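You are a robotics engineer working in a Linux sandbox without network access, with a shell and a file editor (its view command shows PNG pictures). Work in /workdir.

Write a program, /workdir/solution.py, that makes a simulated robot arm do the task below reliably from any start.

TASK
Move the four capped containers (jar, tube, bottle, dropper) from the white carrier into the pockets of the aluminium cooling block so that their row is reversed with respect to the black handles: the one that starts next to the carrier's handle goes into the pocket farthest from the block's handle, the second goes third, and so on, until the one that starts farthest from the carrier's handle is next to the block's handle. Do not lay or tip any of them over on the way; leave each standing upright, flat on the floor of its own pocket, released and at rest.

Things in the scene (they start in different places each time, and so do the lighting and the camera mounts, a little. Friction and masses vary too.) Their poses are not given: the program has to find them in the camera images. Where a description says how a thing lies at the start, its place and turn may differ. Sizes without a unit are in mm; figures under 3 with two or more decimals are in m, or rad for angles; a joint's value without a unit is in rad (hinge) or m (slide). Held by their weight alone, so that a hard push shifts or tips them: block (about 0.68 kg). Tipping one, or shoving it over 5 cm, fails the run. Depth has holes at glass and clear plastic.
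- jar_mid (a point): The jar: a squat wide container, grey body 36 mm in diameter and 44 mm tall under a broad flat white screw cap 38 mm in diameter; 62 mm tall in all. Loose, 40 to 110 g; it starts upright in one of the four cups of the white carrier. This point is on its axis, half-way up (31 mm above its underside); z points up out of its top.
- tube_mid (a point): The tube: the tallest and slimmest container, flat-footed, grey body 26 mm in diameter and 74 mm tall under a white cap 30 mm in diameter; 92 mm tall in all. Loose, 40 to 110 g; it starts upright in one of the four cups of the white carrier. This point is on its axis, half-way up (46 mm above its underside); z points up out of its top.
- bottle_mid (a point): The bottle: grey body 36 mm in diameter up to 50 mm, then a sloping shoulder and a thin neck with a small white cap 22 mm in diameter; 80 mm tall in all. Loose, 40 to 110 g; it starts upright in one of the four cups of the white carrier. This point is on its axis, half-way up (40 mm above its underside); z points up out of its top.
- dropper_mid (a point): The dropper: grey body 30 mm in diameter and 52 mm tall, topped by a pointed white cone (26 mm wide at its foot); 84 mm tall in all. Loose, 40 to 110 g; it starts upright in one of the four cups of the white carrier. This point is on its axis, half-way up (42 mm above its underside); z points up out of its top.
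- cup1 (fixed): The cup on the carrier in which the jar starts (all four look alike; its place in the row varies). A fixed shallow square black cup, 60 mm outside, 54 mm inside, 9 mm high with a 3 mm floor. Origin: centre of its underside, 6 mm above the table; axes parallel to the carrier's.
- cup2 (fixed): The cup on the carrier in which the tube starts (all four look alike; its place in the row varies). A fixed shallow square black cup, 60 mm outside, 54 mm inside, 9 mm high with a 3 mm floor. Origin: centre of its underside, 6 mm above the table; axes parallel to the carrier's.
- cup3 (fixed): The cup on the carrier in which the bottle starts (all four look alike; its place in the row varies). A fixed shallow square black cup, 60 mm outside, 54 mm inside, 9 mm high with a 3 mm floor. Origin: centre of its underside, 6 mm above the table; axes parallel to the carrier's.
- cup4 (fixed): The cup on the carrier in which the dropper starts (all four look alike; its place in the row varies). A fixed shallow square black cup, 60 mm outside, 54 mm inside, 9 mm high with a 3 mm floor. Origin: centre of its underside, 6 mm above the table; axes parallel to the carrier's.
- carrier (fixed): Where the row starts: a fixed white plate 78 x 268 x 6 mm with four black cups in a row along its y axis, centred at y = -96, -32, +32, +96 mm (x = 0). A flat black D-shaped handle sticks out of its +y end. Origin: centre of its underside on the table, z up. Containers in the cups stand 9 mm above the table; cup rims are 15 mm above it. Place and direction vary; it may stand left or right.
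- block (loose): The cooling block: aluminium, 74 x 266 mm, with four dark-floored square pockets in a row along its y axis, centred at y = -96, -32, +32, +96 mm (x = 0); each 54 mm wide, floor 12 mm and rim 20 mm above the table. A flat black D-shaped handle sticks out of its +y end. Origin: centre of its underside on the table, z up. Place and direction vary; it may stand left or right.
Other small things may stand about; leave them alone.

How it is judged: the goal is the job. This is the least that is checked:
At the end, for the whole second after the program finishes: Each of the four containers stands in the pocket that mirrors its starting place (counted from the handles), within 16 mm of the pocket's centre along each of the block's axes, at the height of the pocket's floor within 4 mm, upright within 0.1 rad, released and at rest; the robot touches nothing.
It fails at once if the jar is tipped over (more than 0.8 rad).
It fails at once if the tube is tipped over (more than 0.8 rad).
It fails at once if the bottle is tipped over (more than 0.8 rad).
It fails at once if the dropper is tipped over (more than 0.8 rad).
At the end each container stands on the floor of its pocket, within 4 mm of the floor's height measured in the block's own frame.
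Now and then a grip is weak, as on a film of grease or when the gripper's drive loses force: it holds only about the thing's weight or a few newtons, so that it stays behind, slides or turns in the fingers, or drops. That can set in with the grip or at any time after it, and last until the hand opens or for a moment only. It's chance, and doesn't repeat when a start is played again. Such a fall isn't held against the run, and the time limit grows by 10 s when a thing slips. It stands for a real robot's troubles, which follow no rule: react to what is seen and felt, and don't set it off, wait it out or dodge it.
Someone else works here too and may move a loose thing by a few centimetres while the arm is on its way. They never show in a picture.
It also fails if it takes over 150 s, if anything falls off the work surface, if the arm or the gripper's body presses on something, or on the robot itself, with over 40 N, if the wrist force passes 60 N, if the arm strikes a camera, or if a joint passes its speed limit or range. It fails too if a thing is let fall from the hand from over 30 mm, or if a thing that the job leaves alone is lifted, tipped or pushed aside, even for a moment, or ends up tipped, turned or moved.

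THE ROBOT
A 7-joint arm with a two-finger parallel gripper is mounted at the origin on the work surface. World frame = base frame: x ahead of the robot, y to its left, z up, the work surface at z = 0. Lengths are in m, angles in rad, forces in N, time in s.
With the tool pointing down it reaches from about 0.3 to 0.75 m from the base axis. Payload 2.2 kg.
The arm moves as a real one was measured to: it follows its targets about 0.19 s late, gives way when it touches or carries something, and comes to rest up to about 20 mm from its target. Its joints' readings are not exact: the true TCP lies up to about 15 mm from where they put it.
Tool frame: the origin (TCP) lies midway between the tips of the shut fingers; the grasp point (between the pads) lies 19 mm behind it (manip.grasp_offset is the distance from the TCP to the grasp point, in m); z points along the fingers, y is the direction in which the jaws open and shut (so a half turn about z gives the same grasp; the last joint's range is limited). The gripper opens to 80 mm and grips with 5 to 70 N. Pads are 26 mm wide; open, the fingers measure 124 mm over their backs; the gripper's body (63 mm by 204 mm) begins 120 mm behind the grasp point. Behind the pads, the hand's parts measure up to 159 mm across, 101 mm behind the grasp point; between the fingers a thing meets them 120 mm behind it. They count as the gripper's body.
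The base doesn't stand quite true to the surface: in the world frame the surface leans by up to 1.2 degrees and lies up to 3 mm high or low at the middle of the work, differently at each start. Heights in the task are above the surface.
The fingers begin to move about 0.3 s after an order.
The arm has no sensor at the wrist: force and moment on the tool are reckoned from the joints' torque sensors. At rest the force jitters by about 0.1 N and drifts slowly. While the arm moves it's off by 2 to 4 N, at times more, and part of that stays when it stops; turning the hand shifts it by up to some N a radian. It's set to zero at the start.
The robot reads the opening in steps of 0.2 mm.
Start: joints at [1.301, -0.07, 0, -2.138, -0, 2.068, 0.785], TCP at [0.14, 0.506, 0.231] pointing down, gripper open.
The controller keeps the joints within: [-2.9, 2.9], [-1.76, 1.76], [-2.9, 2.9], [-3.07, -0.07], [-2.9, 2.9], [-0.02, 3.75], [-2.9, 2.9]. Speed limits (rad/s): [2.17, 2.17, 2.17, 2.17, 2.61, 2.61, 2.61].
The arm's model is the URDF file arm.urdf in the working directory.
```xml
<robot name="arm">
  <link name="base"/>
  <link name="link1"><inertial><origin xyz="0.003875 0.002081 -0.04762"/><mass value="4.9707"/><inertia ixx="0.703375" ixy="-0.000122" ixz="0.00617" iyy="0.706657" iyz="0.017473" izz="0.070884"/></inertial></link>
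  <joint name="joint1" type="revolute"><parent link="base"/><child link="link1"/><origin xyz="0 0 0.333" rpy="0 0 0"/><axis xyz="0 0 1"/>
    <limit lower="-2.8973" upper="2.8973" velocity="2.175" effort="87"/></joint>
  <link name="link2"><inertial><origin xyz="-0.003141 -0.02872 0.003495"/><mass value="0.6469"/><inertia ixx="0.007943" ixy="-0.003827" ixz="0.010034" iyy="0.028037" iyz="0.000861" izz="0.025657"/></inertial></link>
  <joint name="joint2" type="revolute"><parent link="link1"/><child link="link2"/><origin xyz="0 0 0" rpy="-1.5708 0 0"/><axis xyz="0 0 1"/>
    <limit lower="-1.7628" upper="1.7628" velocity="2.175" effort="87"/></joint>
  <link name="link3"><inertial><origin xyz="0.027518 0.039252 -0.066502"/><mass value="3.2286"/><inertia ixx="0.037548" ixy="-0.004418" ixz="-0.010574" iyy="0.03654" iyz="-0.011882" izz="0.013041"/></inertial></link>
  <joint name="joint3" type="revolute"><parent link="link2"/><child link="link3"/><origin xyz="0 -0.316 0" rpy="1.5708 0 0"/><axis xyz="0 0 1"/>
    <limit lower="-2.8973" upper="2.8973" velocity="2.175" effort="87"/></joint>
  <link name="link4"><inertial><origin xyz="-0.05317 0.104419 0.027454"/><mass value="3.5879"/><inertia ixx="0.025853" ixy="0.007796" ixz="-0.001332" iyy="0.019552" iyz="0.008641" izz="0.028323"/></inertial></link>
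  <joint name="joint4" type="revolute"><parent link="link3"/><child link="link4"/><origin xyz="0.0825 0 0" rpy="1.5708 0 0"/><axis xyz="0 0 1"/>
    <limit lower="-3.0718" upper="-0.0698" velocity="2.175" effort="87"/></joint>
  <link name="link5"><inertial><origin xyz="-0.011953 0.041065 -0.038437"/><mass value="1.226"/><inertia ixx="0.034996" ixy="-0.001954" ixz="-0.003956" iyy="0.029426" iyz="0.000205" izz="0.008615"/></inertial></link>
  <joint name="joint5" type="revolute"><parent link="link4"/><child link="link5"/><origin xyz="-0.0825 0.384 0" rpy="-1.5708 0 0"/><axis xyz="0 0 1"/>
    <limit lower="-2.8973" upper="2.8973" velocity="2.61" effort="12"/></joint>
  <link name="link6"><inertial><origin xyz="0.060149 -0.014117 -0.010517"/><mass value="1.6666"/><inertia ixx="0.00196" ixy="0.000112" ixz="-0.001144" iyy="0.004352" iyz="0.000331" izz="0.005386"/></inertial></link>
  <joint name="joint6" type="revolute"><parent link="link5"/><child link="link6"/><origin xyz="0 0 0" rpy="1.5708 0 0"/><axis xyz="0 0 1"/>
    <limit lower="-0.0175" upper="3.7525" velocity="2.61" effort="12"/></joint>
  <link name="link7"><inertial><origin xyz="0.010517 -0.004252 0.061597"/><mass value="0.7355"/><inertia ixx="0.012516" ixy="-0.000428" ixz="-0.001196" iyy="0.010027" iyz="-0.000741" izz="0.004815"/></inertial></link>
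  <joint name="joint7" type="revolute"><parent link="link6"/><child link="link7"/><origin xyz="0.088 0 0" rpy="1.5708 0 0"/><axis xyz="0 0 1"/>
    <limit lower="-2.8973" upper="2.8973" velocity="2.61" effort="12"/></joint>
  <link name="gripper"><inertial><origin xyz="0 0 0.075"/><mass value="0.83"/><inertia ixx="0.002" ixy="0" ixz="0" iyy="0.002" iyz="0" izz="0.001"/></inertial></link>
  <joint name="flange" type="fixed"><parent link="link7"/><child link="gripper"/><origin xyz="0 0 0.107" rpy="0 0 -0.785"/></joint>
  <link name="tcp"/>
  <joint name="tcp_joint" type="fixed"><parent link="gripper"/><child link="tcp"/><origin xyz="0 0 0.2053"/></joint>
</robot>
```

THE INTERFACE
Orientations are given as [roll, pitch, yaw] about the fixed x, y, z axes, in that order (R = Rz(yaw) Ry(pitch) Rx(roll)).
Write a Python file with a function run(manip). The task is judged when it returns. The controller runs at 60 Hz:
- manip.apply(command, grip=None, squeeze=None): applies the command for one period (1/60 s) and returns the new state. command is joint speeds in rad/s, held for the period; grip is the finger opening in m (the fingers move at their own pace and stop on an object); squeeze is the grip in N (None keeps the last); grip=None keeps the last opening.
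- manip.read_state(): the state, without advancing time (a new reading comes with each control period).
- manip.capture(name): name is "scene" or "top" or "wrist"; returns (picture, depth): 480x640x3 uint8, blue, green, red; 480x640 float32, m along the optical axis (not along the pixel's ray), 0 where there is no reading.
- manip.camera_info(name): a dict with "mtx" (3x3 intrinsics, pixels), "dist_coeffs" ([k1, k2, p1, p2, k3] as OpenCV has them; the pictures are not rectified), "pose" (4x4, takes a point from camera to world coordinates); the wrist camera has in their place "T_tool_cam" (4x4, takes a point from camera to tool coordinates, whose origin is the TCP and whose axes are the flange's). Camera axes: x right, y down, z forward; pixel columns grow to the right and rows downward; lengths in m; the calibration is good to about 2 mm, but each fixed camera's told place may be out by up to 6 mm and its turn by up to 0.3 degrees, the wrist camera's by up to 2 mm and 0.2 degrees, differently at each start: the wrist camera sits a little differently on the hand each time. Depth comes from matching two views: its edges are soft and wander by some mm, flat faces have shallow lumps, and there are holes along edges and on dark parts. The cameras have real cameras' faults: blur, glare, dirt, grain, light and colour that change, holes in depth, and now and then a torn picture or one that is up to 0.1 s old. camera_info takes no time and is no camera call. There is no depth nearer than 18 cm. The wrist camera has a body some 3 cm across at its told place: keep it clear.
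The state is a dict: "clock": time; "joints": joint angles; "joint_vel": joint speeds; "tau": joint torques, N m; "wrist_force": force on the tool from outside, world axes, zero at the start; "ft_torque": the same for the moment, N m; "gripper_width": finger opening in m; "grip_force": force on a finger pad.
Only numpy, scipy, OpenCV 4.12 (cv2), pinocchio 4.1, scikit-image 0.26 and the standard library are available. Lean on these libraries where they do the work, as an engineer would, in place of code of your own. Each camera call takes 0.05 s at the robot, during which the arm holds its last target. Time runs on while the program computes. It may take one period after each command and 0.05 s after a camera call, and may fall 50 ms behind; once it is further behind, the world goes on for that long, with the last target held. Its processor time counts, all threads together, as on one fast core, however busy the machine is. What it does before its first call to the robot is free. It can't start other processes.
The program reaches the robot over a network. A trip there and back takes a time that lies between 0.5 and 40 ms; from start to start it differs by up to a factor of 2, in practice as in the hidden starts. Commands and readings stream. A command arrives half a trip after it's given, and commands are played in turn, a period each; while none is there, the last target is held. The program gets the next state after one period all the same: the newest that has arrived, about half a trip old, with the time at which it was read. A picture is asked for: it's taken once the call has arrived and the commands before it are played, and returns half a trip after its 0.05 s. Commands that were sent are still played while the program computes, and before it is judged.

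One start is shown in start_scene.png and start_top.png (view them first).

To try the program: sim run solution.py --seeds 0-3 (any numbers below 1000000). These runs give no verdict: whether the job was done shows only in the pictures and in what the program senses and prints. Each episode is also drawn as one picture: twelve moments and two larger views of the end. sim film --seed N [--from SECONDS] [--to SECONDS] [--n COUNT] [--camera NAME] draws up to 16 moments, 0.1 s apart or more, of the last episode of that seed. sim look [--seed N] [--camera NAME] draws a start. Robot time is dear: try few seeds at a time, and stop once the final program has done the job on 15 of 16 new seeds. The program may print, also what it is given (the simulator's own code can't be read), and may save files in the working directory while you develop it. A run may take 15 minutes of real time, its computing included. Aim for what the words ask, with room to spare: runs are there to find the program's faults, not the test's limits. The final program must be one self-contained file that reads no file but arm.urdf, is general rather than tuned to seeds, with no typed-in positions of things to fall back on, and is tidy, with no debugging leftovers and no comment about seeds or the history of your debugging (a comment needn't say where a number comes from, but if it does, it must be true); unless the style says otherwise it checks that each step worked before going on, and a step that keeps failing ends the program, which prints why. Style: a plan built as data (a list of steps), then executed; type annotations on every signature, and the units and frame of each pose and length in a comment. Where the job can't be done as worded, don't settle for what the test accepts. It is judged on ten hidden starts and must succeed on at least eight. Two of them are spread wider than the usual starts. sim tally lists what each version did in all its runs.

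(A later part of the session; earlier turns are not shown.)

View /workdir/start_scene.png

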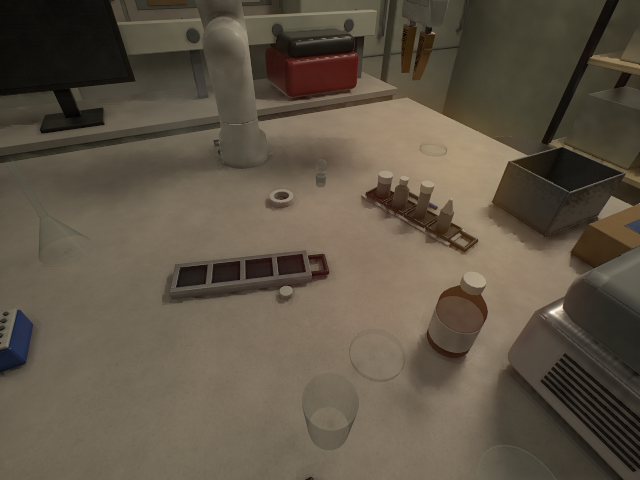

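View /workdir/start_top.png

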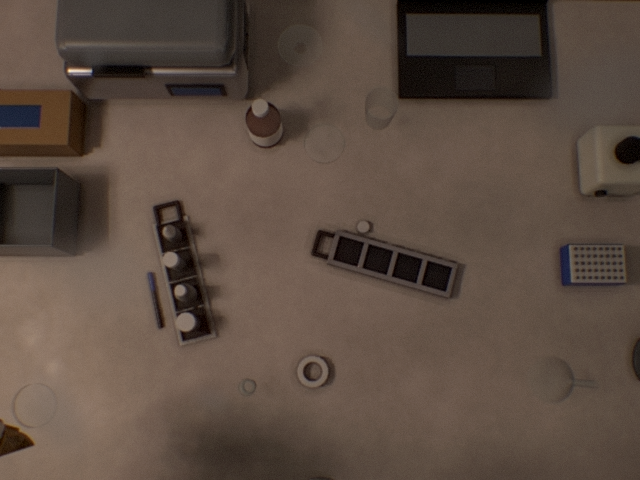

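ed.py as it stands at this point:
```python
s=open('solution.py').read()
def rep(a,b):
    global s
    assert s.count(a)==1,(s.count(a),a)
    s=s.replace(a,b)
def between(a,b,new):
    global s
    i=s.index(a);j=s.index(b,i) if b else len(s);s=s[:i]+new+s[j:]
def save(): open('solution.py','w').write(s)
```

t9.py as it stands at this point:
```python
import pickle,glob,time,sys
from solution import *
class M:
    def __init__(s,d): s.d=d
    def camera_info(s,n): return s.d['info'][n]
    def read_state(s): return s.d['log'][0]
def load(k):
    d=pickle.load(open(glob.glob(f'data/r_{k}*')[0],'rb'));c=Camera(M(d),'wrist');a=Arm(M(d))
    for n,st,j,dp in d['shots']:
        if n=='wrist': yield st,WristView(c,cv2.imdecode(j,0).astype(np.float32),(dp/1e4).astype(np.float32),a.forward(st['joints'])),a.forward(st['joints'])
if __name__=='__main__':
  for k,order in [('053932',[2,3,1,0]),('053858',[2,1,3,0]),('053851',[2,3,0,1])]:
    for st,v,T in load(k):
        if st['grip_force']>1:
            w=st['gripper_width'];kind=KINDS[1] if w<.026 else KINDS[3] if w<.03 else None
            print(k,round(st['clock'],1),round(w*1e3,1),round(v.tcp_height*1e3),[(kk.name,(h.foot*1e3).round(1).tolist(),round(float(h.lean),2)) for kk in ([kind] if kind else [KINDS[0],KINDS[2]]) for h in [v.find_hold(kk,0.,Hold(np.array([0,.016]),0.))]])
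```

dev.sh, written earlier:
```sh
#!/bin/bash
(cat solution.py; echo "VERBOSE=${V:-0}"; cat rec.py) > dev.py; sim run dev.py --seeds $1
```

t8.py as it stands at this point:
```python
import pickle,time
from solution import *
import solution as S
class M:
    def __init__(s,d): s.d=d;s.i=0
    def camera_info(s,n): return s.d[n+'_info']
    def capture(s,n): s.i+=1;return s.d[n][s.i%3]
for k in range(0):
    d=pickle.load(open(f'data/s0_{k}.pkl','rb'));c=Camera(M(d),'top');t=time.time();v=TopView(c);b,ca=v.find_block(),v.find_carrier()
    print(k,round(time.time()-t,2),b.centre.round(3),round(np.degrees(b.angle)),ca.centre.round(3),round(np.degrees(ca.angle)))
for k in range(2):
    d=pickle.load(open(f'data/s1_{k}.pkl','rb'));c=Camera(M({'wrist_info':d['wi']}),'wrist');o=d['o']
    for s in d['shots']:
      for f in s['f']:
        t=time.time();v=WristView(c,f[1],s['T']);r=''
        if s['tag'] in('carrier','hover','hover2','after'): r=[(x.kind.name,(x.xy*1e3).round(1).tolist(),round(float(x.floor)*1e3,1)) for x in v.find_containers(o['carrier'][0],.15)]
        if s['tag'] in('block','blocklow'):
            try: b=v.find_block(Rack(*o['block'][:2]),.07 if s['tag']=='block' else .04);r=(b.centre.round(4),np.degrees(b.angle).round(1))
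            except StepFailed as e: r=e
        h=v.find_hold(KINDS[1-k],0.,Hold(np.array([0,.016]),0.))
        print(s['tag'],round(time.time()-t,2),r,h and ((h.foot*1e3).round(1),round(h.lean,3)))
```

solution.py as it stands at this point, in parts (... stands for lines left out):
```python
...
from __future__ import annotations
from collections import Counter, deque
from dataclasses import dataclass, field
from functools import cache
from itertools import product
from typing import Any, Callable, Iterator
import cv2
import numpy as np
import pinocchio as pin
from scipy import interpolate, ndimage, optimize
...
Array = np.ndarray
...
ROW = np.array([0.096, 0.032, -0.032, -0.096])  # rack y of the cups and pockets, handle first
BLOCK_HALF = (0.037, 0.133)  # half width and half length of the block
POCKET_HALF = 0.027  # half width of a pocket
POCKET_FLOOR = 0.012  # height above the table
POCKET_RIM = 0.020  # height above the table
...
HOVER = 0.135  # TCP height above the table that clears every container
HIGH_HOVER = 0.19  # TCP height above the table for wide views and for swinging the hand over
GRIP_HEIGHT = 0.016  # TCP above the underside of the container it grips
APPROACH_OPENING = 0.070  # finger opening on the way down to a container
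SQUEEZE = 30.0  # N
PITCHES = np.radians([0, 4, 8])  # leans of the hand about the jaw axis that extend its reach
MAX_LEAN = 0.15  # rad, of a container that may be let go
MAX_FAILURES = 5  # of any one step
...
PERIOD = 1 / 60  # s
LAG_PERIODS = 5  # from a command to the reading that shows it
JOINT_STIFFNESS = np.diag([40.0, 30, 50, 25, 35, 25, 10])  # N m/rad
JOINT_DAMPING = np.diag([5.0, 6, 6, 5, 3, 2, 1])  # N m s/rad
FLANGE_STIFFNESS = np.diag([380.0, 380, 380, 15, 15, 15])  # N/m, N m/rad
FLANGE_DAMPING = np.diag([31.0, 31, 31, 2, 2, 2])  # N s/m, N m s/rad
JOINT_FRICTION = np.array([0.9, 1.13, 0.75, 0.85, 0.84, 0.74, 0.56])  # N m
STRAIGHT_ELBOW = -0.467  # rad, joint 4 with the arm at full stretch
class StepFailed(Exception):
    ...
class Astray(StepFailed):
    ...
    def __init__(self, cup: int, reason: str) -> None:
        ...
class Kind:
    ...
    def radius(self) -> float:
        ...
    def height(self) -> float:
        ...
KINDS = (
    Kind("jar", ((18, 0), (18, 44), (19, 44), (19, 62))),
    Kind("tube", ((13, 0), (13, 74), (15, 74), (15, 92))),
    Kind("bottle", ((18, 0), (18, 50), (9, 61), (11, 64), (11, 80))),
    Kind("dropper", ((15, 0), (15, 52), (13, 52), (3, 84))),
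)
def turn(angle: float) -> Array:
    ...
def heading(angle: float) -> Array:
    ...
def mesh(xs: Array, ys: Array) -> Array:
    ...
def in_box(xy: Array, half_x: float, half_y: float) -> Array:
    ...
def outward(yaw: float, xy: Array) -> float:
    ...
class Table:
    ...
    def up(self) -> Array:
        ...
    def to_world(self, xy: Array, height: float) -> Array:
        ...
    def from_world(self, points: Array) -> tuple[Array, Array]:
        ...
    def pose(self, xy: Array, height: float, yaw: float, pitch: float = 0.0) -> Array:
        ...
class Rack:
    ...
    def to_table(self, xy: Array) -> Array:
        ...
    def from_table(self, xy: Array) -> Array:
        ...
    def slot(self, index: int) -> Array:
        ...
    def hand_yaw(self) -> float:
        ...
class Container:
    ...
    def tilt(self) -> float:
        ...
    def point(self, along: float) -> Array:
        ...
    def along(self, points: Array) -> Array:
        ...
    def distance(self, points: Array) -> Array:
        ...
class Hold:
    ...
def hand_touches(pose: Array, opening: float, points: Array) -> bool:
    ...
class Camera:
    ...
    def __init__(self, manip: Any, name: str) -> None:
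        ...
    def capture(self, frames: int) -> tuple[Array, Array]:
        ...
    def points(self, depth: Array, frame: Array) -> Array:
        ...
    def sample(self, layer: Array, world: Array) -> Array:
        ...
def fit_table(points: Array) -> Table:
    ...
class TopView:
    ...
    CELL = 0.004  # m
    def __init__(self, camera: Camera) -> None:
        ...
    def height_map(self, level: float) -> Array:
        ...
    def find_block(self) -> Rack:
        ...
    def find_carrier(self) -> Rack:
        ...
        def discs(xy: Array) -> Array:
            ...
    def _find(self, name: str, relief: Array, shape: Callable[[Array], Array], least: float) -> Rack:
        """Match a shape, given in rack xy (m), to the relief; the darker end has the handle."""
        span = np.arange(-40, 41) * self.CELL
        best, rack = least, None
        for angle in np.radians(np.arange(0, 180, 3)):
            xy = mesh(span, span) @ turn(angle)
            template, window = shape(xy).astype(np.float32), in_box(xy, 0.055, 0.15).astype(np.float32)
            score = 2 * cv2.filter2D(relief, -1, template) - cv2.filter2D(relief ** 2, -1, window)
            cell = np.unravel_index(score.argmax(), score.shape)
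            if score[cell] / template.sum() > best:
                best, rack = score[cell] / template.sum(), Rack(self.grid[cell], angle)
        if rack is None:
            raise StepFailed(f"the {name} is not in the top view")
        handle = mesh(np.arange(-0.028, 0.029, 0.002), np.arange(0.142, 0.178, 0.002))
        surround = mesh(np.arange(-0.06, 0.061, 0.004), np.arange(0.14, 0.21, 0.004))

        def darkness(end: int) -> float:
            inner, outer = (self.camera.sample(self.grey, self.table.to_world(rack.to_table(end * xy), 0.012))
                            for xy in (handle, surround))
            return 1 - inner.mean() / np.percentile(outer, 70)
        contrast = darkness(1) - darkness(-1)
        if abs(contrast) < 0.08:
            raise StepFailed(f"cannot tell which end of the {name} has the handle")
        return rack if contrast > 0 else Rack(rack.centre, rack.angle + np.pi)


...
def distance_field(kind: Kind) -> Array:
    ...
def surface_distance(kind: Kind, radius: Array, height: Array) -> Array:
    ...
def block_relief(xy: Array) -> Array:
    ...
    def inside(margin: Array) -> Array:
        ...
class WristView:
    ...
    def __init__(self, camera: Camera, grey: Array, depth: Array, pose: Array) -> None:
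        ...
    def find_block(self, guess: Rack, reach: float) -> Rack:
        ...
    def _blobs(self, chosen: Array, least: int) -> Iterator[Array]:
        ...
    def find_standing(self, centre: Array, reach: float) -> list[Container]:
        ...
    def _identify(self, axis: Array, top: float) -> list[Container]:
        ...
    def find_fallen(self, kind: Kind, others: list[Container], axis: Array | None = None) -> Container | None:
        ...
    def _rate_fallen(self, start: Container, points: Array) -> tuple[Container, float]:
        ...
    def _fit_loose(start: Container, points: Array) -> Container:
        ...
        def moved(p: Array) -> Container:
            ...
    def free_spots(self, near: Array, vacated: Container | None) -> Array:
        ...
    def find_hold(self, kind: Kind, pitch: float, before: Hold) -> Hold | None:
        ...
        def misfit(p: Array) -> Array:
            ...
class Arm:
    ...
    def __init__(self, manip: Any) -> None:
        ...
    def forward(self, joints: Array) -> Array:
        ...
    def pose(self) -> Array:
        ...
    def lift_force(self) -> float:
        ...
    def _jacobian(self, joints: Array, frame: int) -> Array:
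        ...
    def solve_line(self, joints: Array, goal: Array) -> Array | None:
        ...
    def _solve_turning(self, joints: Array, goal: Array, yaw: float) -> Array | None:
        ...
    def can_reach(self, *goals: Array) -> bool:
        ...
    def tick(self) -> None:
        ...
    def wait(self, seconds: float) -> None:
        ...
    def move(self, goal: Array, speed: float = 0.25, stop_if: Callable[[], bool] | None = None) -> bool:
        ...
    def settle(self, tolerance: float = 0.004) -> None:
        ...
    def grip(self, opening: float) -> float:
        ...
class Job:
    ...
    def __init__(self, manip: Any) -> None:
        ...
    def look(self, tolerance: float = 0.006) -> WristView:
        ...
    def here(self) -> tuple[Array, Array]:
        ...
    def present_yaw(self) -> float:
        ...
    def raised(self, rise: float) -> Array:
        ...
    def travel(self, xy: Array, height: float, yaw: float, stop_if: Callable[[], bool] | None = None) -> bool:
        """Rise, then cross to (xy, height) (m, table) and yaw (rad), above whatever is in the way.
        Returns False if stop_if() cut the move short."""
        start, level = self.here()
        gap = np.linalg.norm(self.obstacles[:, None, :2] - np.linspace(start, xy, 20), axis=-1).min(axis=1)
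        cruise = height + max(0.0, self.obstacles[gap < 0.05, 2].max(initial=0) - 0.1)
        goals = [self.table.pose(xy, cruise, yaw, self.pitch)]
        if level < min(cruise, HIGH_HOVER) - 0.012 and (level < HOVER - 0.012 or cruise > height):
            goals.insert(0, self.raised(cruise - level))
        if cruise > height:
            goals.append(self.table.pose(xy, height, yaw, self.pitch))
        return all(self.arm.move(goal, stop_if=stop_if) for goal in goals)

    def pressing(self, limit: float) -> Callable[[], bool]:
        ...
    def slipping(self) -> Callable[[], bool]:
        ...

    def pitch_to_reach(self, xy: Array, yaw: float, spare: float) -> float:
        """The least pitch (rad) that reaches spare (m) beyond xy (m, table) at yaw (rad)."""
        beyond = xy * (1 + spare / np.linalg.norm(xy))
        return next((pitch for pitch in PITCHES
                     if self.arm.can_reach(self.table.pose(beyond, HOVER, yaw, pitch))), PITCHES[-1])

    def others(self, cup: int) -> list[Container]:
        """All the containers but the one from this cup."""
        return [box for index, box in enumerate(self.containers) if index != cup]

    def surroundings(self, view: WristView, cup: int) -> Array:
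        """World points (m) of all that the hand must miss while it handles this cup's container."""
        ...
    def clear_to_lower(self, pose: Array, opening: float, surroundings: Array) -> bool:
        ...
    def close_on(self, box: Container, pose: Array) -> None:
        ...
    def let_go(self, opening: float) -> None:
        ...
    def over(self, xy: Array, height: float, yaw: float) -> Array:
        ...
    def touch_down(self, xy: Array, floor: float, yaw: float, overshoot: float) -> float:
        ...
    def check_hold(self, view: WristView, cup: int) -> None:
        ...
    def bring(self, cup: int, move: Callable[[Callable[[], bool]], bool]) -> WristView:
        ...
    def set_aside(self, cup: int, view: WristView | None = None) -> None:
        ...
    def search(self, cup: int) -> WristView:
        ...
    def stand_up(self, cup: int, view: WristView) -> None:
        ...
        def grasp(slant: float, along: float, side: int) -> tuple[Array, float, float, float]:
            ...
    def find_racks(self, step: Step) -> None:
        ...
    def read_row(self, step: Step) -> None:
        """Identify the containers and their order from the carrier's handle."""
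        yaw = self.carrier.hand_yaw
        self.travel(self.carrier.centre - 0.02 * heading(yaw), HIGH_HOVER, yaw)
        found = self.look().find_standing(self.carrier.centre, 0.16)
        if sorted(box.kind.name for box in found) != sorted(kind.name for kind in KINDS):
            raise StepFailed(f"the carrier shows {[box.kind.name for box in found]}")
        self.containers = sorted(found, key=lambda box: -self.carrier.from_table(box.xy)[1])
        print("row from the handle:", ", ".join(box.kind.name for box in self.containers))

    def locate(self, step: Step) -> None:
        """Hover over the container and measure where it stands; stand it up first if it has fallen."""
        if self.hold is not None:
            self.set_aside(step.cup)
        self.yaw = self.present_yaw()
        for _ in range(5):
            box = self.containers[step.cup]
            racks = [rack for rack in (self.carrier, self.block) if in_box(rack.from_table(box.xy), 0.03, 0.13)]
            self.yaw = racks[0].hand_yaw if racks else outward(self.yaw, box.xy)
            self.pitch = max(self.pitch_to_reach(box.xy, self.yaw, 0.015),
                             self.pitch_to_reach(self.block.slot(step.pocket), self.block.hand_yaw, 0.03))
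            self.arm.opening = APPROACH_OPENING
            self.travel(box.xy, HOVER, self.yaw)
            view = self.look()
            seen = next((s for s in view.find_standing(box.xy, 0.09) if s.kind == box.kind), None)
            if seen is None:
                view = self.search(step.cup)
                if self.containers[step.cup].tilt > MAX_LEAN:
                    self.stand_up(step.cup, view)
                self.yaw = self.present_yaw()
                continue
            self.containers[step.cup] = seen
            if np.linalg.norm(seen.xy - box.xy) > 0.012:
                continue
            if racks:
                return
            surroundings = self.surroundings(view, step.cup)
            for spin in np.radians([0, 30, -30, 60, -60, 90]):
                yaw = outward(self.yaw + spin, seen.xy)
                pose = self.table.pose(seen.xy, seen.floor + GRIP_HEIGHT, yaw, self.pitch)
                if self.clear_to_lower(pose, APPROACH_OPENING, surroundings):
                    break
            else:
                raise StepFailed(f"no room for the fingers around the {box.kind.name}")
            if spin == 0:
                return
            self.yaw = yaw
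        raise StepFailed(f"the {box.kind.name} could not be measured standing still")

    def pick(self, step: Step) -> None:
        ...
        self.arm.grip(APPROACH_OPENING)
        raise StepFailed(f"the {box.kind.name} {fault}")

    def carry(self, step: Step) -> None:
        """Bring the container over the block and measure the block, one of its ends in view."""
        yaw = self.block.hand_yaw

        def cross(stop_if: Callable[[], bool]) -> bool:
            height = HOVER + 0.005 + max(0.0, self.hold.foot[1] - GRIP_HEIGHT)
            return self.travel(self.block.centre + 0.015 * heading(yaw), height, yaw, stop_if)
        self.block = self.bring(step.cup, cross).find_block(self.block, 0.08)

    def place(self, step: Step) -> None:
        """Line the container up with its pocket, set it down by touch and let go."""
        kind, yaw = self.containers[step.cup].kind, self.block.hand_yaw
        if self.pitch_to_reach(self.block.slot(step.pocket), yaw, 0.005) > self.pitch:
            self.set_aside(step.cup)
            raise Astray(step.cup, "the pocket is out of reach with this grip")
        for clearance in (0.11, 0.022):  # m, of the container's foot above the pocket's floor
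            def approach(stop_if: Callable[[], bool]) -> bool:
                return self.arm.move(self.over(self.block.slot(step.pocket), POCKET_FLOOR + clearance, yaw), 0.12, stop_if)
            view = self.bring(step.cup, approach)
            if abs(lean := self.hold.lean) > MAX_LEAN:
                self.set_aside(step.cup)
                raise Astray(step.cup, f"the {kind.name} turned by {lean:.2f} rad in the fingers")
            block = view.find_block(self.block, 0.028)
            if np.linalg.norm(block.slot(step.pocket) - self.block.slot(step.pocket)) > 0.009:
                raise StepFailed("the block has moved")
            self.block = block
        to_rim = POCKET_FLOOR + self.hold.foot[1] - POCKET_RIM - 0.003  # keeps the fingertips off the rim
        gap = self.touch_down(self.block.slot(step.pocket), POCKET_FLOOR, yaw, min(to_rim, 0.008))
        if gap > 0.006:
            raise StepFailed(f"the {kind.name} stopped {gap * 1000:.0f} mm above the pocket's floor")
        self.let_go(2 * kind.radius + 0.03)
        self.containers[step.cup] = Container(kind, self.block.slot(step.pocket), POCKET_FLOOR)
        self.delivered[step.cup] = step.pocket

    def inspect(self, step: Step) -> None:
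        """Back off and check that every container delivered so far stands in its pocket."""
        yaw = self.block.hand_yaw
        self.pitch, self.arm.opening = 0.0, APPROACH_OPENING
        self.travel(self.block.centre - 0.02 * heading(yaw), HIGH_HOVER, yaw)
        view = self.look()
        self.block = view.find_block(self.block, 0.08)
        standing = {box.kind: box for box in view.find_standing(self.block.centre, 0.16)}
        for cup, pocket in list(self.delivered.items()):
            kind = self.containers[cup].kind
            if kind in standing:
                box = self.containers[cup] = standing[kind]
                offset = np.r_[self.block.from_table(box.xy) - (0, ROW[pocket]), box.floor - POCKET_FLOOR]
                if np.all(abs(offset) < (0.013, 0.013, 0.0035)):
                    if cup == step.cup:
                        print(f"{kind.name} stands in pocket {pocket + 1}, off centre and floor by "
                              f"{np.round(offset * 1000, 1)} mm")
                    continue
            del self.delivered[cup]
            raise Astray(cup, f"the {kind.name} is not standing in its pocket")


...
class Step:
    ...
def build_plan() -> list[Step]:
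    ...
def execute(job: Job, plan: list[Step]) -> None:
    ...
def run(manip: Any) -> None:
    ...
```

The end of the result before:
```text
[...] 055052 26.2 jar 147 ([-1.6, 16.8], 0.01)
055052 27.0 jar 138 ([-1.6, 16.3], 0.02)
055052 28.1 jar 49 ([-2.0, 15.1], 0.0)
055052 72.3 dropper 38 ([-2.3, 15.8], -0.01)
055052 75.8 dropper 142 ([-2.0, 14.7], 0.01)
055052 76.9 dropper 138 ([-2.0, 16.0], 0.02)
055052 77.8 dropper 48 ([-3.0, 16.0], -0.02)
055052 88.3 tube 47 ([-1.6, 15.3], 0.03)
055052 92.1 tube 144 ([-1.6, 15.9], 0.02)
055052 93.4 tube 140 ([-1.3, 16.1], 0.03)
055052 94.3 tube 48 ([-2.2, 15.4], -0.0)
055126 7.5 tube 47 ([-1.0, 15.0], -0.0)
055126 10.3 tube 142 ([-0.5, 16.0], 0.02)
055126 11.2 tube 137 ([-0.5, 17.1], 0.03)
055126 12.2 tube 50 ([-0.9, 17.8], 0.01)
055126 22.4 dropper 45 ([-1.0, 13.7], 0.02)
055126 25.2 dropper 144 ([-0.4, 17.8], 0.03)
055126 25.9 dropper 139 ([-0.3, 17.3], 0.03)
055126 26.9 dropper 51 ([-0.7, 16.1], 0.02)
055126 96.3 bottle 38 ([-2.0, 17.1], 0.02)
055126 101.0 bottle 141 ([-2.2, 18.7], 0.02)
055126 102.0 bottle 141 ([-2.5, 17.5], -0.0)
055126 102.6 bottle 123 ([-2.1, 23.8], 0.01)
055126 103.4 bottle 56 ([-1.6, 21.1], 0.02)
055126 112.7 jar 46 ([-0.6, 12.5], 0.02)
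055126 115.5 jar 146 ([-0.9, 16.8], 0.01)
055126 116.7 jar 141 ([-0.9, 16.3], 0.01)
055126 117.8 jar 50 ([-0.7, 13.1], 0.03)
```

```bash
cd /workdir; cat > edit8.py <<'E'
from ed import *
between("        cruise = height + max(0.0","        return all(self.arm.move(goal",'''        safe = HOVER + max(0.0, self.obstacles[gap < 0.05, 2].max(initial=0) - 0.1)
        if self.hold is not None:
            safe += max(0.005, self.hold.foot[1] - GRIP_HEIGHT)
        goals = [self.table.pose(xy, max(height, safe), yaw, self.pitch)]
        if level < safe - 0.01:
            goals.insert(0, self.raised(safe - level))
        if self.hold is None and height < safe:
            goals.append(self.table.pose(xy, height, yaw, self.pitch))
''')
between('''
        def cross(stop_if''',"    def place(",'''        xy = self.block.centre + 0.015 * heading(yaw)
        view = self.bring(step.cup, lambda stop_if: self.travel(xy, HOVER, yaw, stop_if))
        self.block = view.find_block(self.block, 0.08)

''')
between("        for clearance in (0.11, 0.022):","            if abs(lean :=",'''        for height in (POCKET_FLOOR + 0.11, POCKET_FLOOR + 0.022):  # m, of the container's foot
            view = self.bring(step.cup, lambda stop_if: self.arm.move(
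                self.over(self.block.slot(step.pocket), height, yaw), 0.12, stop_if))
''')
rep("yaw, 0.005) > self.pitch","yaw, 0.008) > self.pitch")
rep('''        yaw = self.carrier.hand_yaw
        self.travel(self.carrier.centre - 0.02 * heading(yaw), HIGH_HOVER, yaw)
        found = self.look().find_standing''','''        found = self.survey(self.carrier).find_standing''')
rep('''        yaw = self.block.hand_yaw
        self.pitch, self.arm.opening = 0.0, APPROACH_OPENING
        self.travel(self.block.centre - 0.02 * heading(yaw), HIGH_HOVER, yaw)
        view = self.look()
''','''        view = self.survey(self.block)
''')
rep("    def others(self",'''    def survey(self, rack: Rack) -> WristView:
        """View a whole rack from above with the hand empty."""
        xy = rack.centre - 0.02 * heading(rack.hand_yaw)
        self.pitch, self.arm.opening = self.pitch_to_reach(xy, rack.hand_yaw, 0.02), APPROACH_OPENING
        self.travel(xy, HIGH_HOVER, rack.hand_yaw)
        return self.look()

    def others(self''')
rep('''                             self.pitch_to_reach(self.block.slot(step.pocket), self.block.hand_yaw, 0.03))''','''                             *(self.pitch_to_reach(xy, self.block.hand_yaw, 0.03)
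                               for xy in (self.block.centre, self.block.slot(step.pocket))))''')
save()
E
python3 edit8.py; cat > t13.py <<'E'
import pickle,glob,solution as S,numpy as np,cv2
src=open('solution.py').read().replace("        if abs(contrast) < 0.08:","        print(name,round(float(best),2),round(float(contrast),2),end=' | ')\n        if abs(contrast) < 0.08:")
exec(compile(src,'s','exec'),S.__dict__)
class M:
    def __init__(s,d): s.d=d;s.i=0
    def camera_info(s,n): return s.d[n+'_info']
    def capture(s,n): s.i+=1;return s.d[n][s.i%3]
for k in range(12):
    d=pickle.load(open(f'data/s0_{k}.pkl','rb'));v=S.TopView(S.Camera(M(d),'top'));v.find_block(),v.find_carrier();print()
E
python3 t13.py; ./dev.sh 6,8,10,11
```

```text
block 0.87 0.4 | carrier 0.62 -0.52 | 
block 0.89 -0.6 | carrier 0.51 -0.36 | 
block 0.88 -0.39 | carrier 0.52 0.39 | 
block 0.87 -0.51 | carrier 0.55 -0.42 | 
block 0.9 -0.43 | carrier 0.51 0.38 | 
block 0.87 -0.52 | carrier 0.58 -0.37 | 
block 0.89 -0.43 | carrier 0.55 -0.46 | 
block 0.87 -0.55 | carrier 0.44 0.31 | 
block 0.89 0.56 | carrier 0.53 -0.34 | 
block 0.9 0.53 | carrier 0.54 0.34 | 
block 0.9 0.48 | carrier 0.51 -0.45 | 
block 0.9 -0.34 | carrier 0.52 -0.33 | 
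seed 6: ran (69.35 s, 1.94 s of it while the program computed)
  peaks (forces smoothed over 0.04 s; joint_speed as a share of its limit): {'wrist_N': 3.53, 'joint_speed': 0.53}
  printed:
    row from the handle: bottle, dropper, tube, jar
       11.9 block [664.5 241.4] moved [  8.5 -10.6] -1.3
    bottle stands in pocket 4, off centre and floor by [ 1.1  0.4 -0.7] mm
    dropper stands in pocket 3, off centre and floor by [ 1.8  0.9 -2.2] mm
    tube stands in pocket 2, off centre and floor by [ 0.8  1.5 -0.5] mm
    jar stands in pocket 1, off centre and floor by [ 1.3  0.7 -0.4] mm
    done: the row stands reversed in the block
    rec 055451_24711
seed 8: ran (67.68 s, 1.85 s of it while the program computed)
  peaks (forces smoothed over 0.04 s; joint_speed as a share of its limit): {'wrist_N': 3.9, 'joint_speed': 0.55}
  printed:
    row from the handle: dropper, bottle, tube, jar
       12.3 block [600.2 307.5] moved [ 4.2 -8.5] -1.3
    dropper stands in pocket 4, off centre and floor by [-0.3  1.3 -1.9] mm
    bottle stands in pocket 3, off centre and floor by [ 0.9  0.8 -1. ] mm
    tube stands in pocket 2, off centre and floor by [-1.   1.5 -0.8] mm
    jar stands in pocket 1, off centre and floor by [ 0.   1.  -0.9] mm
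    done: the row stands reversed in the block
    rec 055446_24713
seed 10: ran (62.88 s, 1.91 s of it while the program computed)
  peaks (forces smoothed over 0.04 s; joint_speed as a share of its limit): {'wrist_N': 4.86, 'joint_speed': 0.43}
  printed:
    row from the handle: bottle, jar, tube, dropper
       8.4 hold bottle (array([-0.5, 22.8]), 0.03) w 33.4 f 30.0 pitch 0.00
       11.6 block [492.6 224.8] moved [ 4.6 -7.2] -0.2
       13.7 hold bottle (array([-0. , 14.8]), 0.06) w 33.4 f 30.0 pitch 0.00
    bottle stands in pocket 4, off centre and floor by [ 0.9 -0.9 -0.5] mm
    jar stands in pocket 3, off centre and floor by [ 1.2 -2.6 -0.4] mm
    tube stands in pocket 2, off centre and floor by [ 2.5 -2.7 -0.2] mm
    dropper stands in pocket 1, off centre and floor by [ 0.1 -1.7 -0.9] mm
    done: the row stands reversed in the block
    rec 055444_24717
seed 11: ran (64.38 s, 2.02 s of it while the program computed)
  peaks (forces smoothed over 0.04 s; joint_speed as a share of its limit): {'wrist_N': 5.97, 'joint_speed': 0.43}
  printed:
    row from the handle: tube, bottle, jar, dropper
       11.8 block [445.8 185. ] moved [ 9.8 -7. ] 1.7
    tube stands in pocket 4, off centre and floor by [-1.1  0.8 -0.4] mm
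    bottle stands in pocket 3, off centre and floor by [ 0.5  0.6 -0.9] mm
    jar stands in pocket 2, off centre and floor by [ 0.2  1.4 -0.5] mm
    dropper stands in pocket 1, off centre and floor by [ 0.6  1.3 -1. ] mm
    done: the row stands reversed in the block
    rec 055442_24718
seed 6 drawn, picture: /workdir/pics/film_38_6.png
seed 8 drawn, picture: /workdir/pics/film_38_8.png
seed 10 drawn, picture: /workdir/pics/film_38_10.png
seed 11 drawn, picture: /workdir/pics/film_38_11.png
4 run
```

```bash
cd /workdir; python3 - <<'E'
from ed import *
rep("if np.all(abs(offset) < (0.013, 0.013, 0.0035)):","if abs(offset[:2]).max() < 0.013 and offset[2] < 0.0035:")
save()
E
cat > t14.py <<'E'
from t9 import *
rng=np.random.default_rng(0)
for k,c,a in [('055451',(.6645,.2414),296),('055446',(.600,.3075),314),('055444',(.4926,.2248),123),('055442',(.4458,.185),227)]:
    for st,v,T in load(k):
        R=Rack(np.array(c),np.radians(a));s=(T[:2,3]-R.centre)@T[:2,0]
        if st['grip_force']>1 and v.tcp_height>.11 and np.linalg.norm(T[:2,3]-R.centre)<.075:
            try: ref=v.find_block(R,.028)
            except StepFailed as e: print('ref',e);continue
            r=[]
            for i in range(8):
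                g=Rack(ref.centre+rng.uniform(.03,.065)*heading(rng.uniform(0,6.3)),ref.angle+rng.uniform(-.35,.35))
                try: r.append(round(np.linalg.norm(v.find_block(g,.08).centre-ref.centre)*1e3))
                except StepFailed as e: r.append('F')
            print(k,round(s*1e3),r)
E
python3 t14.py; sed -n 690,1140p solution.py
```

```text
055451 17 [0, 0, 0, 0, 0, 0, 0, 0]
055451 19 [0, 0, 0, 0, 0, 0, 0, 0]
055451 -34 [64, 0, 0, 0, 64, 64, 0, 0]
055451 19 [0, 0, 0, 0, 0, 0, 0, 0]
055451 31 [0, 0, 0, 0, 0, 0, 0, 0]
055451 19 [0, 0, 0, 0, 0, 0, 0, 0]
055446 22 [0, 0, 0, 0, 0, 0, 0, 0]
055446 18 [0, 0, 0, 0, 0, 0, 0, 0]
055446 -35 [64, 0, 0, 0, 0, 0, 0, 0]
055446 17 [0, 0, 0, 0, 0, 0, 0, 0]
055446 32 [0, 0, 0, 0, 0, 0, 0, 0]
055446 18 [0, 0, 0, 0, 0, 0, 0, 0]
055444 17 [0, 0, 0, 0, 0, 0, 0, 0]
055444 16 [0, 0, 0, 0, 0, 0, 0, 0]
055444 35 [0, 0, 0, 0, 0, 0, 0, 0]
055444 16 [0, 0, 0, 0, 0, 0, 0, 0]
055444 -32 [0, 0, 0, 0, 64, 64, 64, 64]
055444 16 [0, 0, 0, 0, 0, 0, 0, 0]
055442 -3 [0, 0, 0, 0, 0, 0, 0, 0]
055442 10 [0, 0, 0, 0, 0, 0, 0, 0]
055442 -34 [0, 0, 0, 0, 0, 0, 64, 0]
055442 10 [0, 0, 0, 0, 0, 0, 0, 0]
055442 32 [0, 0, 0, 0, 0, 0, 0, 0]
055442 11 [0, 0, 0, 0, 0, 0, 0, 0]
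        """Wait until the TCP rests within tolerance (m) of its reference, or stops getting closer."""
        goal = self.forward(self.reference)[:3, 3]
        trail: deque[Array] = deque(maxlen=8)
        for _ in range(round(1.5 / PERIOD)):
            self.tick()
            trail.append(self.pose[:3, 3])
            still = len(trail) == trail.maxlen and np.linalg.norm(trail[-1] - trail[0]) < 0.0006
            if still and np.linalg.norm(trail[-1] - goal) < tolerance:
                return

    def grip(self, opening: float) -> float:
        """Order an opening (m), wait for the fingers to stop and return the opening (m) reached."""
        self.opening = opening
        self.wait(0.4)
        widths: deque[float] = deque(maxlen=7)
        for _ in range(round(2.0 / PERIOD)):
            self.tick()
            widths.append(self.state["gripper_width"])
            if len(widths) == widths.maxlen and max(widths) - min(widths) < 0.0004:
                break
        return self.state["gripper_width"]


# ---------------------------------------------------------------- the job

class Job:
    """What is known of the scene, and the actions that the plan's steps name."""

    def __init__(self, manip: Any) -> None:
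        self.top, self.wrist = Camera(manip, "top"), Camera(manip, "wrist")
        self.arm = Arm(manip)
        self.table = Table(np.zeros(3))
        self.carrier = self.block = Rack(np.zeros(2), 0.0)
        self.obstacles = np.zeros((0, 3))  # (x, y, height) of tall things, m, table
        self.containers: list[Container] = []  # as last seen, by starting cup from the handle
        self.delivered: dict[int, int] = {}  # pocket by starting cup
        self.yaw = 0.0  # rad, world, of the hand for the next grip
        self.pitch = 0.0  # rad, of the hand, at which it holds a container upright
        self.hold: Hold | None = None  # None while the hand is empty

    # Moves and checks that the actions share.

    def look(self, tolerance: float = 0.006) -> WristView:
        """Come to rest within tolerance (m) and take a wrist view."""
        self.arm.settle(tolerance)
        grey, depth = self.wrist.capture(1)
        self.arm.tick()
        view = WristView(self.wrist, grey, depth, self.arm.pose)
        self.table = view.table
        return view

    def here(self) -> tuple[Array, Array]:
        """The TCP's (xy, height), m, table."""
        return self.table.from_world(self.arm.pose[:3, 3])

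    def present_yaw(self) -> float:
        """The hand's yaw, rad, world."""
        jaws = self.arm.pose[:2, 1]
        return float(np.arctan2(jaws[0], -jaws[1]))

    def raised(self, rise: float) -> Array:
        """The present reference pose, moved up the table's normal by rise (m)."""
        pose = self.arm.forward(self.arm.reference)
        pose[:3, 3] += rise * self.table.up
        return pose

    def travel(self, xy: Array, height: float, yaw: float, stop_if: Callable[[], bool] | None = None) -> bool:
        """Rise, then cross to (xy, height) (m, table) and yaw (rad), above whatever is in the way.
        Returns False if stop_if() cut the move short."""
        start, level = self.here()
        gap = np.linalg.norm(self.obstacles[:, None, :2] - np.linspace(start, xy, 20), axis=-1).min(axis=1)
        safe = HOVER + max(0.0, self.obstacles[gap < 0.05, 2].max(initial=0) - 0.1)
        if self.hold is not None:
            safe += max(0.005, self.hold.foot[1] - GRIP_HEIGHT)
        goals = [self.table.pose(xy, max(height, safe), yaw, self.pitch)]
        if level < safe - 0.01:
            goals.insert(0, self.raised(safe - level))
        if self.hold is None and height < safe:
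            goals.append(self.table.pose(xy, height, yaw, self.pitch))
        return all(self.arm.move(goal, stop_if=stop_if) for goal in goals)

    def pressing(self, limit: float) -> Callable[[], bool]:
        """A test for the upward force on the tool growing by limit (N) from what it is now."""
        rest = self.arm.lift_force
        return lambda: self.arm.lift_force > rest + limit

    def slipping(self) -> Callable[[], bool]:
        """A test for the fingers closing further or losing force, compared with now."""
        before = self.arm.state
        return lambda: (self.arm.state["gripper_width"] < before["gripper_width"] - 0.005
                        or self.arm.state["grip_force"] < before["grip_force"] - SQUEEZE / 2)

    def pitch_to_reach(self, xy: Array, yaw: float, spare: float) -> float:
        """The least pitch (rad) that reaches spare (m) beyond xy (m, table) at yaw (rad)."""
        beyond = xy * (1 + spare / np.linalg.norm(xy))
        return next((pitch for pitch in PITCHES
                     if self.arm.can_reach(self.table.pose(beyond, HOVER, yaw, pitch))), PITCHES[-1])

    def survey(self, rack: Rack) -> WristView:
        """View a whole rack from above with the hand empty."""
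        xy = rack.centre - 0.02 * heading(rack.hand_yaw)
        self.pitch, self.arm.opening = self.pitch_to_reach(xy, rack.hand_yaw, 0.02), APPROACH_OPENING
        self.travel(xy, HIGH_HOVER, rack.hand_yaw)
        return self.look()

    def others(self, cup: int) -> list[Container]:
        """All the containers but the one from this cup."""
        return [box for index, box in enumerate(self.containers) if index != cup]

    def surroundings(self, view: WristView, cup: int) -> Array:
        """World points (m) of all that the hand must miss while it handles this cup's container."""
        points = view.points[view.facing & (view.height > 0.006)][::2]
        points = points[self.containers[cup].distance(points) > 0.008]
        rings = [box.point(along) + (*box.kind.radius * heading(angle), 0) for box in self.others(cup)
                 for along in np.linspace(0.02, box.kind.height, 6) for angle in np.arange(0, 6.2, 0.5)]
        points = np.vstack([points, self.obstacles, rings])
        return self.table.to_world(points[:, :2], 0.0) + points[:, 2:] * self.table.up

    def clear_to_lower(self, pose: Array, opening: float, surroundings: Array) -> bool:
        """Whether the hand, opened by opening (m), can come straight down to the pose."""
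        return not any(hand_touches(pose, opening, surroundings - rise * self.table.up)
                       for rise in (0.0, 0.025, 0.05, 0.08))

    def close_on(self, box: Container, pose: Array) -> None:
        """Lower the open hand to the pose and grip the container there."""
        opening = self.arm.opening
        if not self.arm.move(pose, 0.1, self.pressing(7.0)):
            raise StepFailed(f"the fingers met something on the way down to the {box.kind.name}")
        self.arm.settle(0.002)
        width = self.arm.grip(0.0)
        if not -0.008 < width - 2 * box.kind.radius < 0.006:
            self.arm.grip(opening)
            raise StepFailed(f"the fingers closed to {width * 1000:.0f} mm on the {box.kind.name}")

    def let_go(self, opening: float) -> None:
        """Open the fingers to opening (m)."""
        if self.arm.grip(opening) < opening - 0.005:
            raise StepFailed("the fingers did not open")
        self.hold = None

    def over(self, xy: Array, height: float, yaw: float) -> Array:
        """The pose at yaw (rad) that has the held container's foot at (xy, height) (m, table)."""
        return self.table.pose(xy - self.hold.foot[0] * heading(yaw), height + self.hold.foot[1], yaw, self.pitch)

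    def touch_down(self, xy: Array, floor: float, yaw: float, overshoot: float) -> float:
        """Lower the held container gently onto the floor at xy (m, table), going at most
        overshoot (m) past it. Returns how far above that floor (m) it came to a stop."""
        if self.arm.move(self.over(xy, floor + 0.013, yaw), 0.1, self.pressing(7.0)):
            self.arm.settle(0.002)
            self.arm.move(self.over(xy, floor - overshoot, yaw), 0.014, self.pressing(2.5))
        self.arm.wait(0.3)
        return float(self.here()[1] - self.hold.foot[1] - floor)

    def check_hold(self, view: WristView, cup: int) -> None:
        """Check that the container is still in the hand and measure how it sits there."""
        kind = self.containers[cup].kind
        hold = view.find_hold(kind, self.pitch, self.hold)
        if hold is None or self.arm.state["gripper_width"] < 0.006:
            self.containers[cup], self.hold = Container(kind, self.here()[0], 0.0), None
            raise Astray(cup, f"the {kind.name} has slipped out of the hand")
        self.hold = hold

    def bring(self, cup: int, move: Callable[[Callable[[], bool]], bool]) -> WristView:
        """Make a move with the container, stopping if it slips or meets something; then measure
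        it anew and go on. Returns the view on arrival."""
        for _ in range(3):
            slipping, pressing = self.slipping(), self.pressing(9.0)
            arrived = move(lambda: slipping() or pressing())
            view = self.look(0.004)
            self.check_hold(view, cup)
            if arrived:
                return view
        raise StepFailed("the container keeps slipping or meeting something")

    # Recovery after a slip.

    def set_aside(self, cup: int, view: WristView | None = None) -> None:
        """Stand the held container on a bare spot of the table, as seen in the view from before
        it was gripped or else in a new one."""
        box, vacated = self.containers[cup], self.containers[cup] if view else None
        self.arm.move(self.raised(HIGH_HOVER - self.here()[1]), 0.1)
        view = view or self.look()
        self.pitch, self.hold = self.pitch - self.hold.lean, Hold(turn(self.hold.lean) @ self.hold.foot, 0.0)
        surroundings = self.surroundings(view, cup)
        opening = 2 * box.kind.radius + 0.03
        for spot, spin in product(view.free_spots(self.here()[0], vacated)[:24:2], (0, 1, -1, 2, -2, 3, -3, 4)):
            yaw = self.present_yaw() + spin * np.pi / 4
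            above, down = self.over(spot, HIGH_HOVER - 0.02, yaw), self.over(spot, -0.01, yaw)
            if self.clear_to_lower(self.over(spot, 0.0, yaw), opening, surroundings) and self.arm.can_reach(above, down):
                break
        else:
            raise StepFailed(f"no bare spot to stand the {box.kind.name} on")
        self.arm.move(above, 0.15)
        self.arm.move(self.over(spot, 0.04, yaw), 0.12, self.pressing(7.0))
        self.look()
        gap = self.touch_down(spot, 0.0, yaw, 0.008)
        if gap > 0.025:
            raise StepFailed(f"the {box.kind.name} stopped {gap * 1000:.0f} mm above the table")
        self.let_go(opening)
        self.containers[cup] = Container(box.kind, spot, 0.0)
        self.arm.move(self.raised(HIGH_HOVER - self.here()[1]))

    def search(self, cup: int) -> WristView:
        """Look around where the container was last known, until it shows, standing or fallen."""
        kind, last = self.containers[cup].kind, self.containers[cup].xy
        yaw = np.arctan2(last[1], last[0])
        self.pitch, self.arm.opening = 0.0, 0.08
        for offset in ((-0.06, 0), (-0.19, 0), (0.07, 0), (-0.1, 0.22), (-0.1, -0.22)):  # m, outwards and left
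            xy = last + turn(yaw) @ offset
            xy *= np.clip(np.linalg.norm(xy), 0.34, 0.7) / np.linalg.norm(xy)
            self.travel(xy, HIGH_HOVER + 0.03, yaw)
            view = self.look()
            standing = view.find_standing(xy, 0.3)
            for box in [*standing, view.find_fallen(kind, standing)]:
                if box and box.kind == kind and all(np.linalg.norm(box.xy - o.xy) > 0.025 for o in self.others(cup)):
                    self.containers[cup] = box
                    return view
        raise StepFailed(f"the {kind.name} is nowhere to be seen")

    def stand_up(self, cup: int, view: WristView) -> None:
        """Grip a fallen container with the hand leaning towards its cap, swing it upright
        and set it down."""
        box, surroundings = self.containers[cup], self.surroundings(view, cup)
        opening = 2 * box.kind.radius + 0.018

        def grasp(slant: float, along: float, side: int) -> tuple[Array, float, float, float]:
            """TCP (xy, height) (m, table), yaw and pitch (rad) to grip at along (m) from the foot,
            the fingers at most slant (rad) off the axis; side picks the hand's half turn."""
            lean, point = max(0.0, box.tilt - slant), box.point(along)
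            yaw = np.arctan2(-side * box.axis[1], -side * box.axis[0])
            return point[:2], max(point[2] - 0.003, 0.013 * np.sin(lean) + 0.005), yaw, side * lean
        for choice in product(np.radians([45, 53, 60]), (0.024, 0.036, 0.015), (1, -1)):
            xy, height, yaw, self.pitch = grasp(*choice)
            down = self.table.pose(xy, height, yaw, self.pitch)
            if (self.clear_to_lower(down, opening, surroundings)
                    and self.arm.can_reach(self.table.pose(xy, HIGH_HOVER, yaw, self.pitch), down)):
                break
        else:
            raise StepFailed(f"no way to grip the fallen {box.kind.name}")
        self.arm.opening = opening
        self.arm.move(self.table.pose(xy, HIGH_HOVER, yaw, self.pitch))
        self.arm.move(self.table.pose(xy, 0.12, yaw, self.pitch), 0.1, self.pressing(7.0))
        near_view = self.look()
        closer = near_view.find_fallen(box.kind, near_view.find_standing(box.xy, 0.15), box.axis)
        if closer is None or closer.axis @ box.axis < 0.95 or np.linalg.norm(closer.xy - box.xy) > 0.03:
            raise StepFailed(f"the fallen {box.kind.name} looks different from close by")
        box = self.containers[cup] = closer
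        xy, height, yaw, self.pitch = grasp(*choice)
        down = self.table.pose(xy, height, yaw, self.pitch)
        if not self.clear_to_lower(down, opening - 0.006, self.surroundings(near_view, cup)):
            raise StepFailed(f"something lies too close to the fallen {box.kind.name}")
        self.close_on(box, down)
        xy, height = self.here()
        self.hold = Hold(np.array([(box.xy - xy) @ heading(yaw), height - box.floor]),
                         np.arctan2(-box.axis[:2] @ heading(yaw), box.axis[2]))
        if not self.arm.move(self.raised(0.04), 0.05, self.slipping()) or self.arm.state["grip_force"] < SQUEEZE / 2:
            self.arm.move(self.raised(height + 0.003 - self.here()[1]), 0.03, self.pressing(3.0))
            self.let_go(opening)
            raise StepFailed(f"the grip on the fallen {box.kind.name} is weak")
        self.set_aside(cup, view)

    # The actions.

    def find_racks(self, step: Step) -> None:
        """Find the carrier, the block and tall bystanders with the top camera."""
        view = TopView(self.top)
        self.table, self.carrier, self.block = view.table, view.find_carrier(), view.find_block()
        tall = (view.height > 0.05) & (view.height < 0.3) & in_box(view.xy - (0.6, 0), 0.3, 0.55)
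        tall &= ~in_box(self.carrier.from_table(view.xy), 0.05, 0.14)
        self.obstacles = np.c_[view.xy[tall], view.height[tall]][::8]

    def read_row(self, step: Step) -> None:
        """Identify the containers and their order from the carrier's handle."""
        found = self.survey(self.carrier).find_standing(self.carrier.centre, 0.16)
        if sorted(box.kind.name for box in found) != sorted(kind.name for kind in KINDS):
            raise StepFailed(f"the carrier shows {[box.kind.name for box in found]}")
        self.containers = sorted(found, key=lambda box: -self.carrier.from_table(box.xy)[1])
        print("row from the handle:", ", ".join(box.kind.name for box in self.containers))

    def locate(self, step: Step) -> None:
        """Hover over the container and measure where it stands; stand it up first if it has fallen."""
        if self.hold is not None:
            self.set_aside(step.cup)
        self.yaw = self.present_yaw()
        for _ in range(5):
            box = self.containers[step.cup]
            racks = [rack for rack in (self.carrier, self.block) if in_box(rack.from_table(box.xy), 0.03, 0.13)]
            self.yaw = racks[0].hand_yaw if racks else outward(self.yaw, box.xy)
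            self.pitch = max(self.pitch_to_reach(box.xy, self.yaw, 0.015),
                             *(self.pitch_to_reach(xy, self.block.hand_yaw, 0.03)
                               for xy in (self.block.centre, self.block.slot(step.pocket))))
            self.arm.opening = APPROACH_OPENING
            self.travel(box.xy, HOVER, self.yaw)
            view = self.look()
            seen = next((s for s in view.find_standing(box.xy, 0.09) if s.kind == box.kind), None)
            if seen is None:
                view = self.search(step.cup)
                if self.containers[step.cup].tilt > MAX_LEAN:
                    self.stand_up(step.cup, view)
                self.yaw = self.present_yaw()
                continue
            self.containers[step.cup] = seen
            if np.linalg.norm(seen.xy - box.xy) > 0.012:
                continue
            if racks:
                return
            surroundings = self.surroundings(view, step.cup)
            for spin in np.radians([0, 30, -30, 60, -60, 90]):
                yaw = outward(self.yaw + spin, seen.xy)
                pose = self.table.pose(seen.xy, seen.floor + GRIP_HEIGHT, yaw, self.pitch)
                if self.clear_to_lower(pose, APPROACH_OPENING, surroundings):
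                    break
            else:
                raise StepFailed(f"no room for the fingers around the {box.kind.name}")
            if spin == 0:
                return
            self.yaw = yaw
        raise StepFailed(f"the {box.kind.name} could not be measured standing still")

    def pick(self, step: Step) -> None:
        """Grip the container and check that it comes up firmly with the hand."""
        box = self.containers[step.cup]
        self.close_on(box, self.table.pose(box.xy, box.floor + GRIP_HEIGHT, self.yaw, self.pitch))
        self.arm.move(self.raised(0.022), 0.04)
        hold = self.look().find_hold(box.kind, self.pitch, Hold(np.array([0.0, GRIP_HEIGHT]), 0.0))
        if hold is None or hold.foot[1] > GRIP_HEIGHT + 0.009:
            fault = "stayed behind"
        elif self.arm.state["grip_force"] < SQUEEZE / 2:
            fault = f"is held with only {self.arm.state['grip_force']:.0f} N"
        elif abs(hold.foot[0]) > 0.01:
            fault = "is held off centre"
        else:
            self.hold = hold
            return
        self.arm.move(self.raised(-0.022), 0.03, self.pressing(3.0))
        self.arm.grip(APPROACH_OPENING)
        raise StepFailed(f"the {box.kind.name} {fault}")

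    def carry(self, step: Step) -> None:
        """Bring the container over the block and measure the block, one of its ends in view."""
        yaw = self.block.hand_yaw
        xy = self.block.centre + 0.015 * heading(yaw)
        view = self.bring(step.cup, lambda stop_if: self.travel(xy, HOVER, yaw, stop_if))
        self.block = view.find_block(self.block, 0.08)

    def place(self, step: Step) -> None:
        """Line the container up with its pocket, set it down by touch and let go."""
        kind, yaw = self.containers[step.cup].kind, self.block.hand_yaw
        if self.pitch_to_reach(self.block.slot(step.pocket), yaw, 0.008) > self.pitch:
            self.set_aside(step.cup)
            raise Astray(step.cup, "the pocket is out of reach with this grip")
        for height in (POCKET_FLOOR + 0.11, POCKET_FLOOR + 0.022):  # m, of the container's foot
            view = self.bring(step.cup, lambda stop_if: self.arm.move(
                self.over(self.block.slot(step.pocket), height, yaw), 0.12, stop_if))
            if abs(lean := self.hold.lean) > MAX_LEAN:
                self.set_aside(step.cup)
                raise Astray(step.cup, f"the {kind.name} turned by {lean:.2f} rad in the fingers")
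            block = view.find_block(self.block, 0.028)
            if np.linalg.norm(block.slot(step.pocket) - self.block.slot(step.pocket)) > 0.009:
                raise StepFailed("the block has moved")
            self.block = block
        to_rim = POCKET_FLOOR + self.hold.foot[1] - POCKET_RIM - 0.003  # keeps the fingertips off the rim
        gap = self.touch_down(self.block.slot(step.pocket), POCKET_FLOOR, yaw, min(to_rim, 0.008))
        if gap > 0.006:
            raise StepFailed(f"the {kind.name} stopped {gap * 1000:.0f} mm above the pocket's floor")
        self.let_go(2 * kind.radius + 0.03)
        self.containers[step.cup] = Container(kind, self.block.slot(step.pocket), POCKET_FLOOR)
        self.delivered[step.cup] = step.pocket

    def inspect(self, step: Step) -> None:
        """Back off and check that every container delivered so far stands in its pocket."""
        view = self.survey(self.block)
        self.block = view.find_block(self.block, 0.08)
        standing = {box.kind: box for box in view.find_standing(self.block.centre, 0.16)}
        for cup, pocket in list(self.delivered.items()):
            kind = self.containers[cup].kind
            if kind in standing:
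                box = self.containers[cup] = standing[kind]
                offset = np.r_[self.block.from_table(box.xy) - (0, ROW[pocket]), box.floor - POCKET_FLOOR]
                if abs(offset[:2]).max() < 0.013 and offset[2] < 0.0035:
                    if cup == step.cup:
                        print(f"{kind.name} stands in pocket {pocket + 1}, off centre and floor by "
                              f"{np.round(offset * 1000, 1)} mm")
                    continue
            del self.delivered[cup]
            raise Astray(cup, f"the {kind.name} is not standing in its pocket")


# ---------------------------------------------------------------- the plan

@dataclass(frozen=True)
class Step:
    """One action. cup and pocket count from the handles, from 0. After a failure the plan goes
    `back` steps; a step that `moves` a container is skipped once that one is delivered."""
    action: Callable[[Job, Step], None]
    cup: int = -1
    pocket: int = -1
    back: int = 0
    moves: bool = False


def build_plan() -> list[Step]:
    plan = [Step(Job.find_racks), Step(Job.read_row)]
    for cup, pocket in enumerate(reversed(range(len(ROW)))):
        plan += [
            Step(Job.locate, cup, pocket, moves=True),
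            Step(Job.pick, cup, pocket, back=1, moves=True),
            Step(Job.carry, cup, pocket, moves=True),
            Step(Job.place, cup, pocket, back=1, moves=True),
            Step(Job.inspect, cup, pocket),
        ]
    return plan


def execute(job: Job, plan: list[Step]) -> None:
    """Run the steps in order, going back after a failure, until all pass or one keeps failing."""
    failures: Counter[int] = Counter()
    index = 0
    while index < len(plan):
        step = plan[index]
        try:
            if not (step.moves and step.cup in job.delivered):
                step.action(job, step)
            index += 1
        except StepFailed as failure:
            failures[index] += 1
            print(f"{job.arm.state['clock']:.1f} s: {step.action.__name__} failed: {failure}")
            if failures[index] >= MAX_FAILURES:
                print(f"stopping: {step.action.__name__} has failed {MAX_FAILURES} times")
                return
            if isinstance(failure, Astray):
                index = [other.cup for other in plan].index(failure.cup)
            else:
                index -= step.back
    print("done: the row stands reversed in the block")


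def run(manip: Any) -> None:
    execute(Job(manip), build_plan())
```

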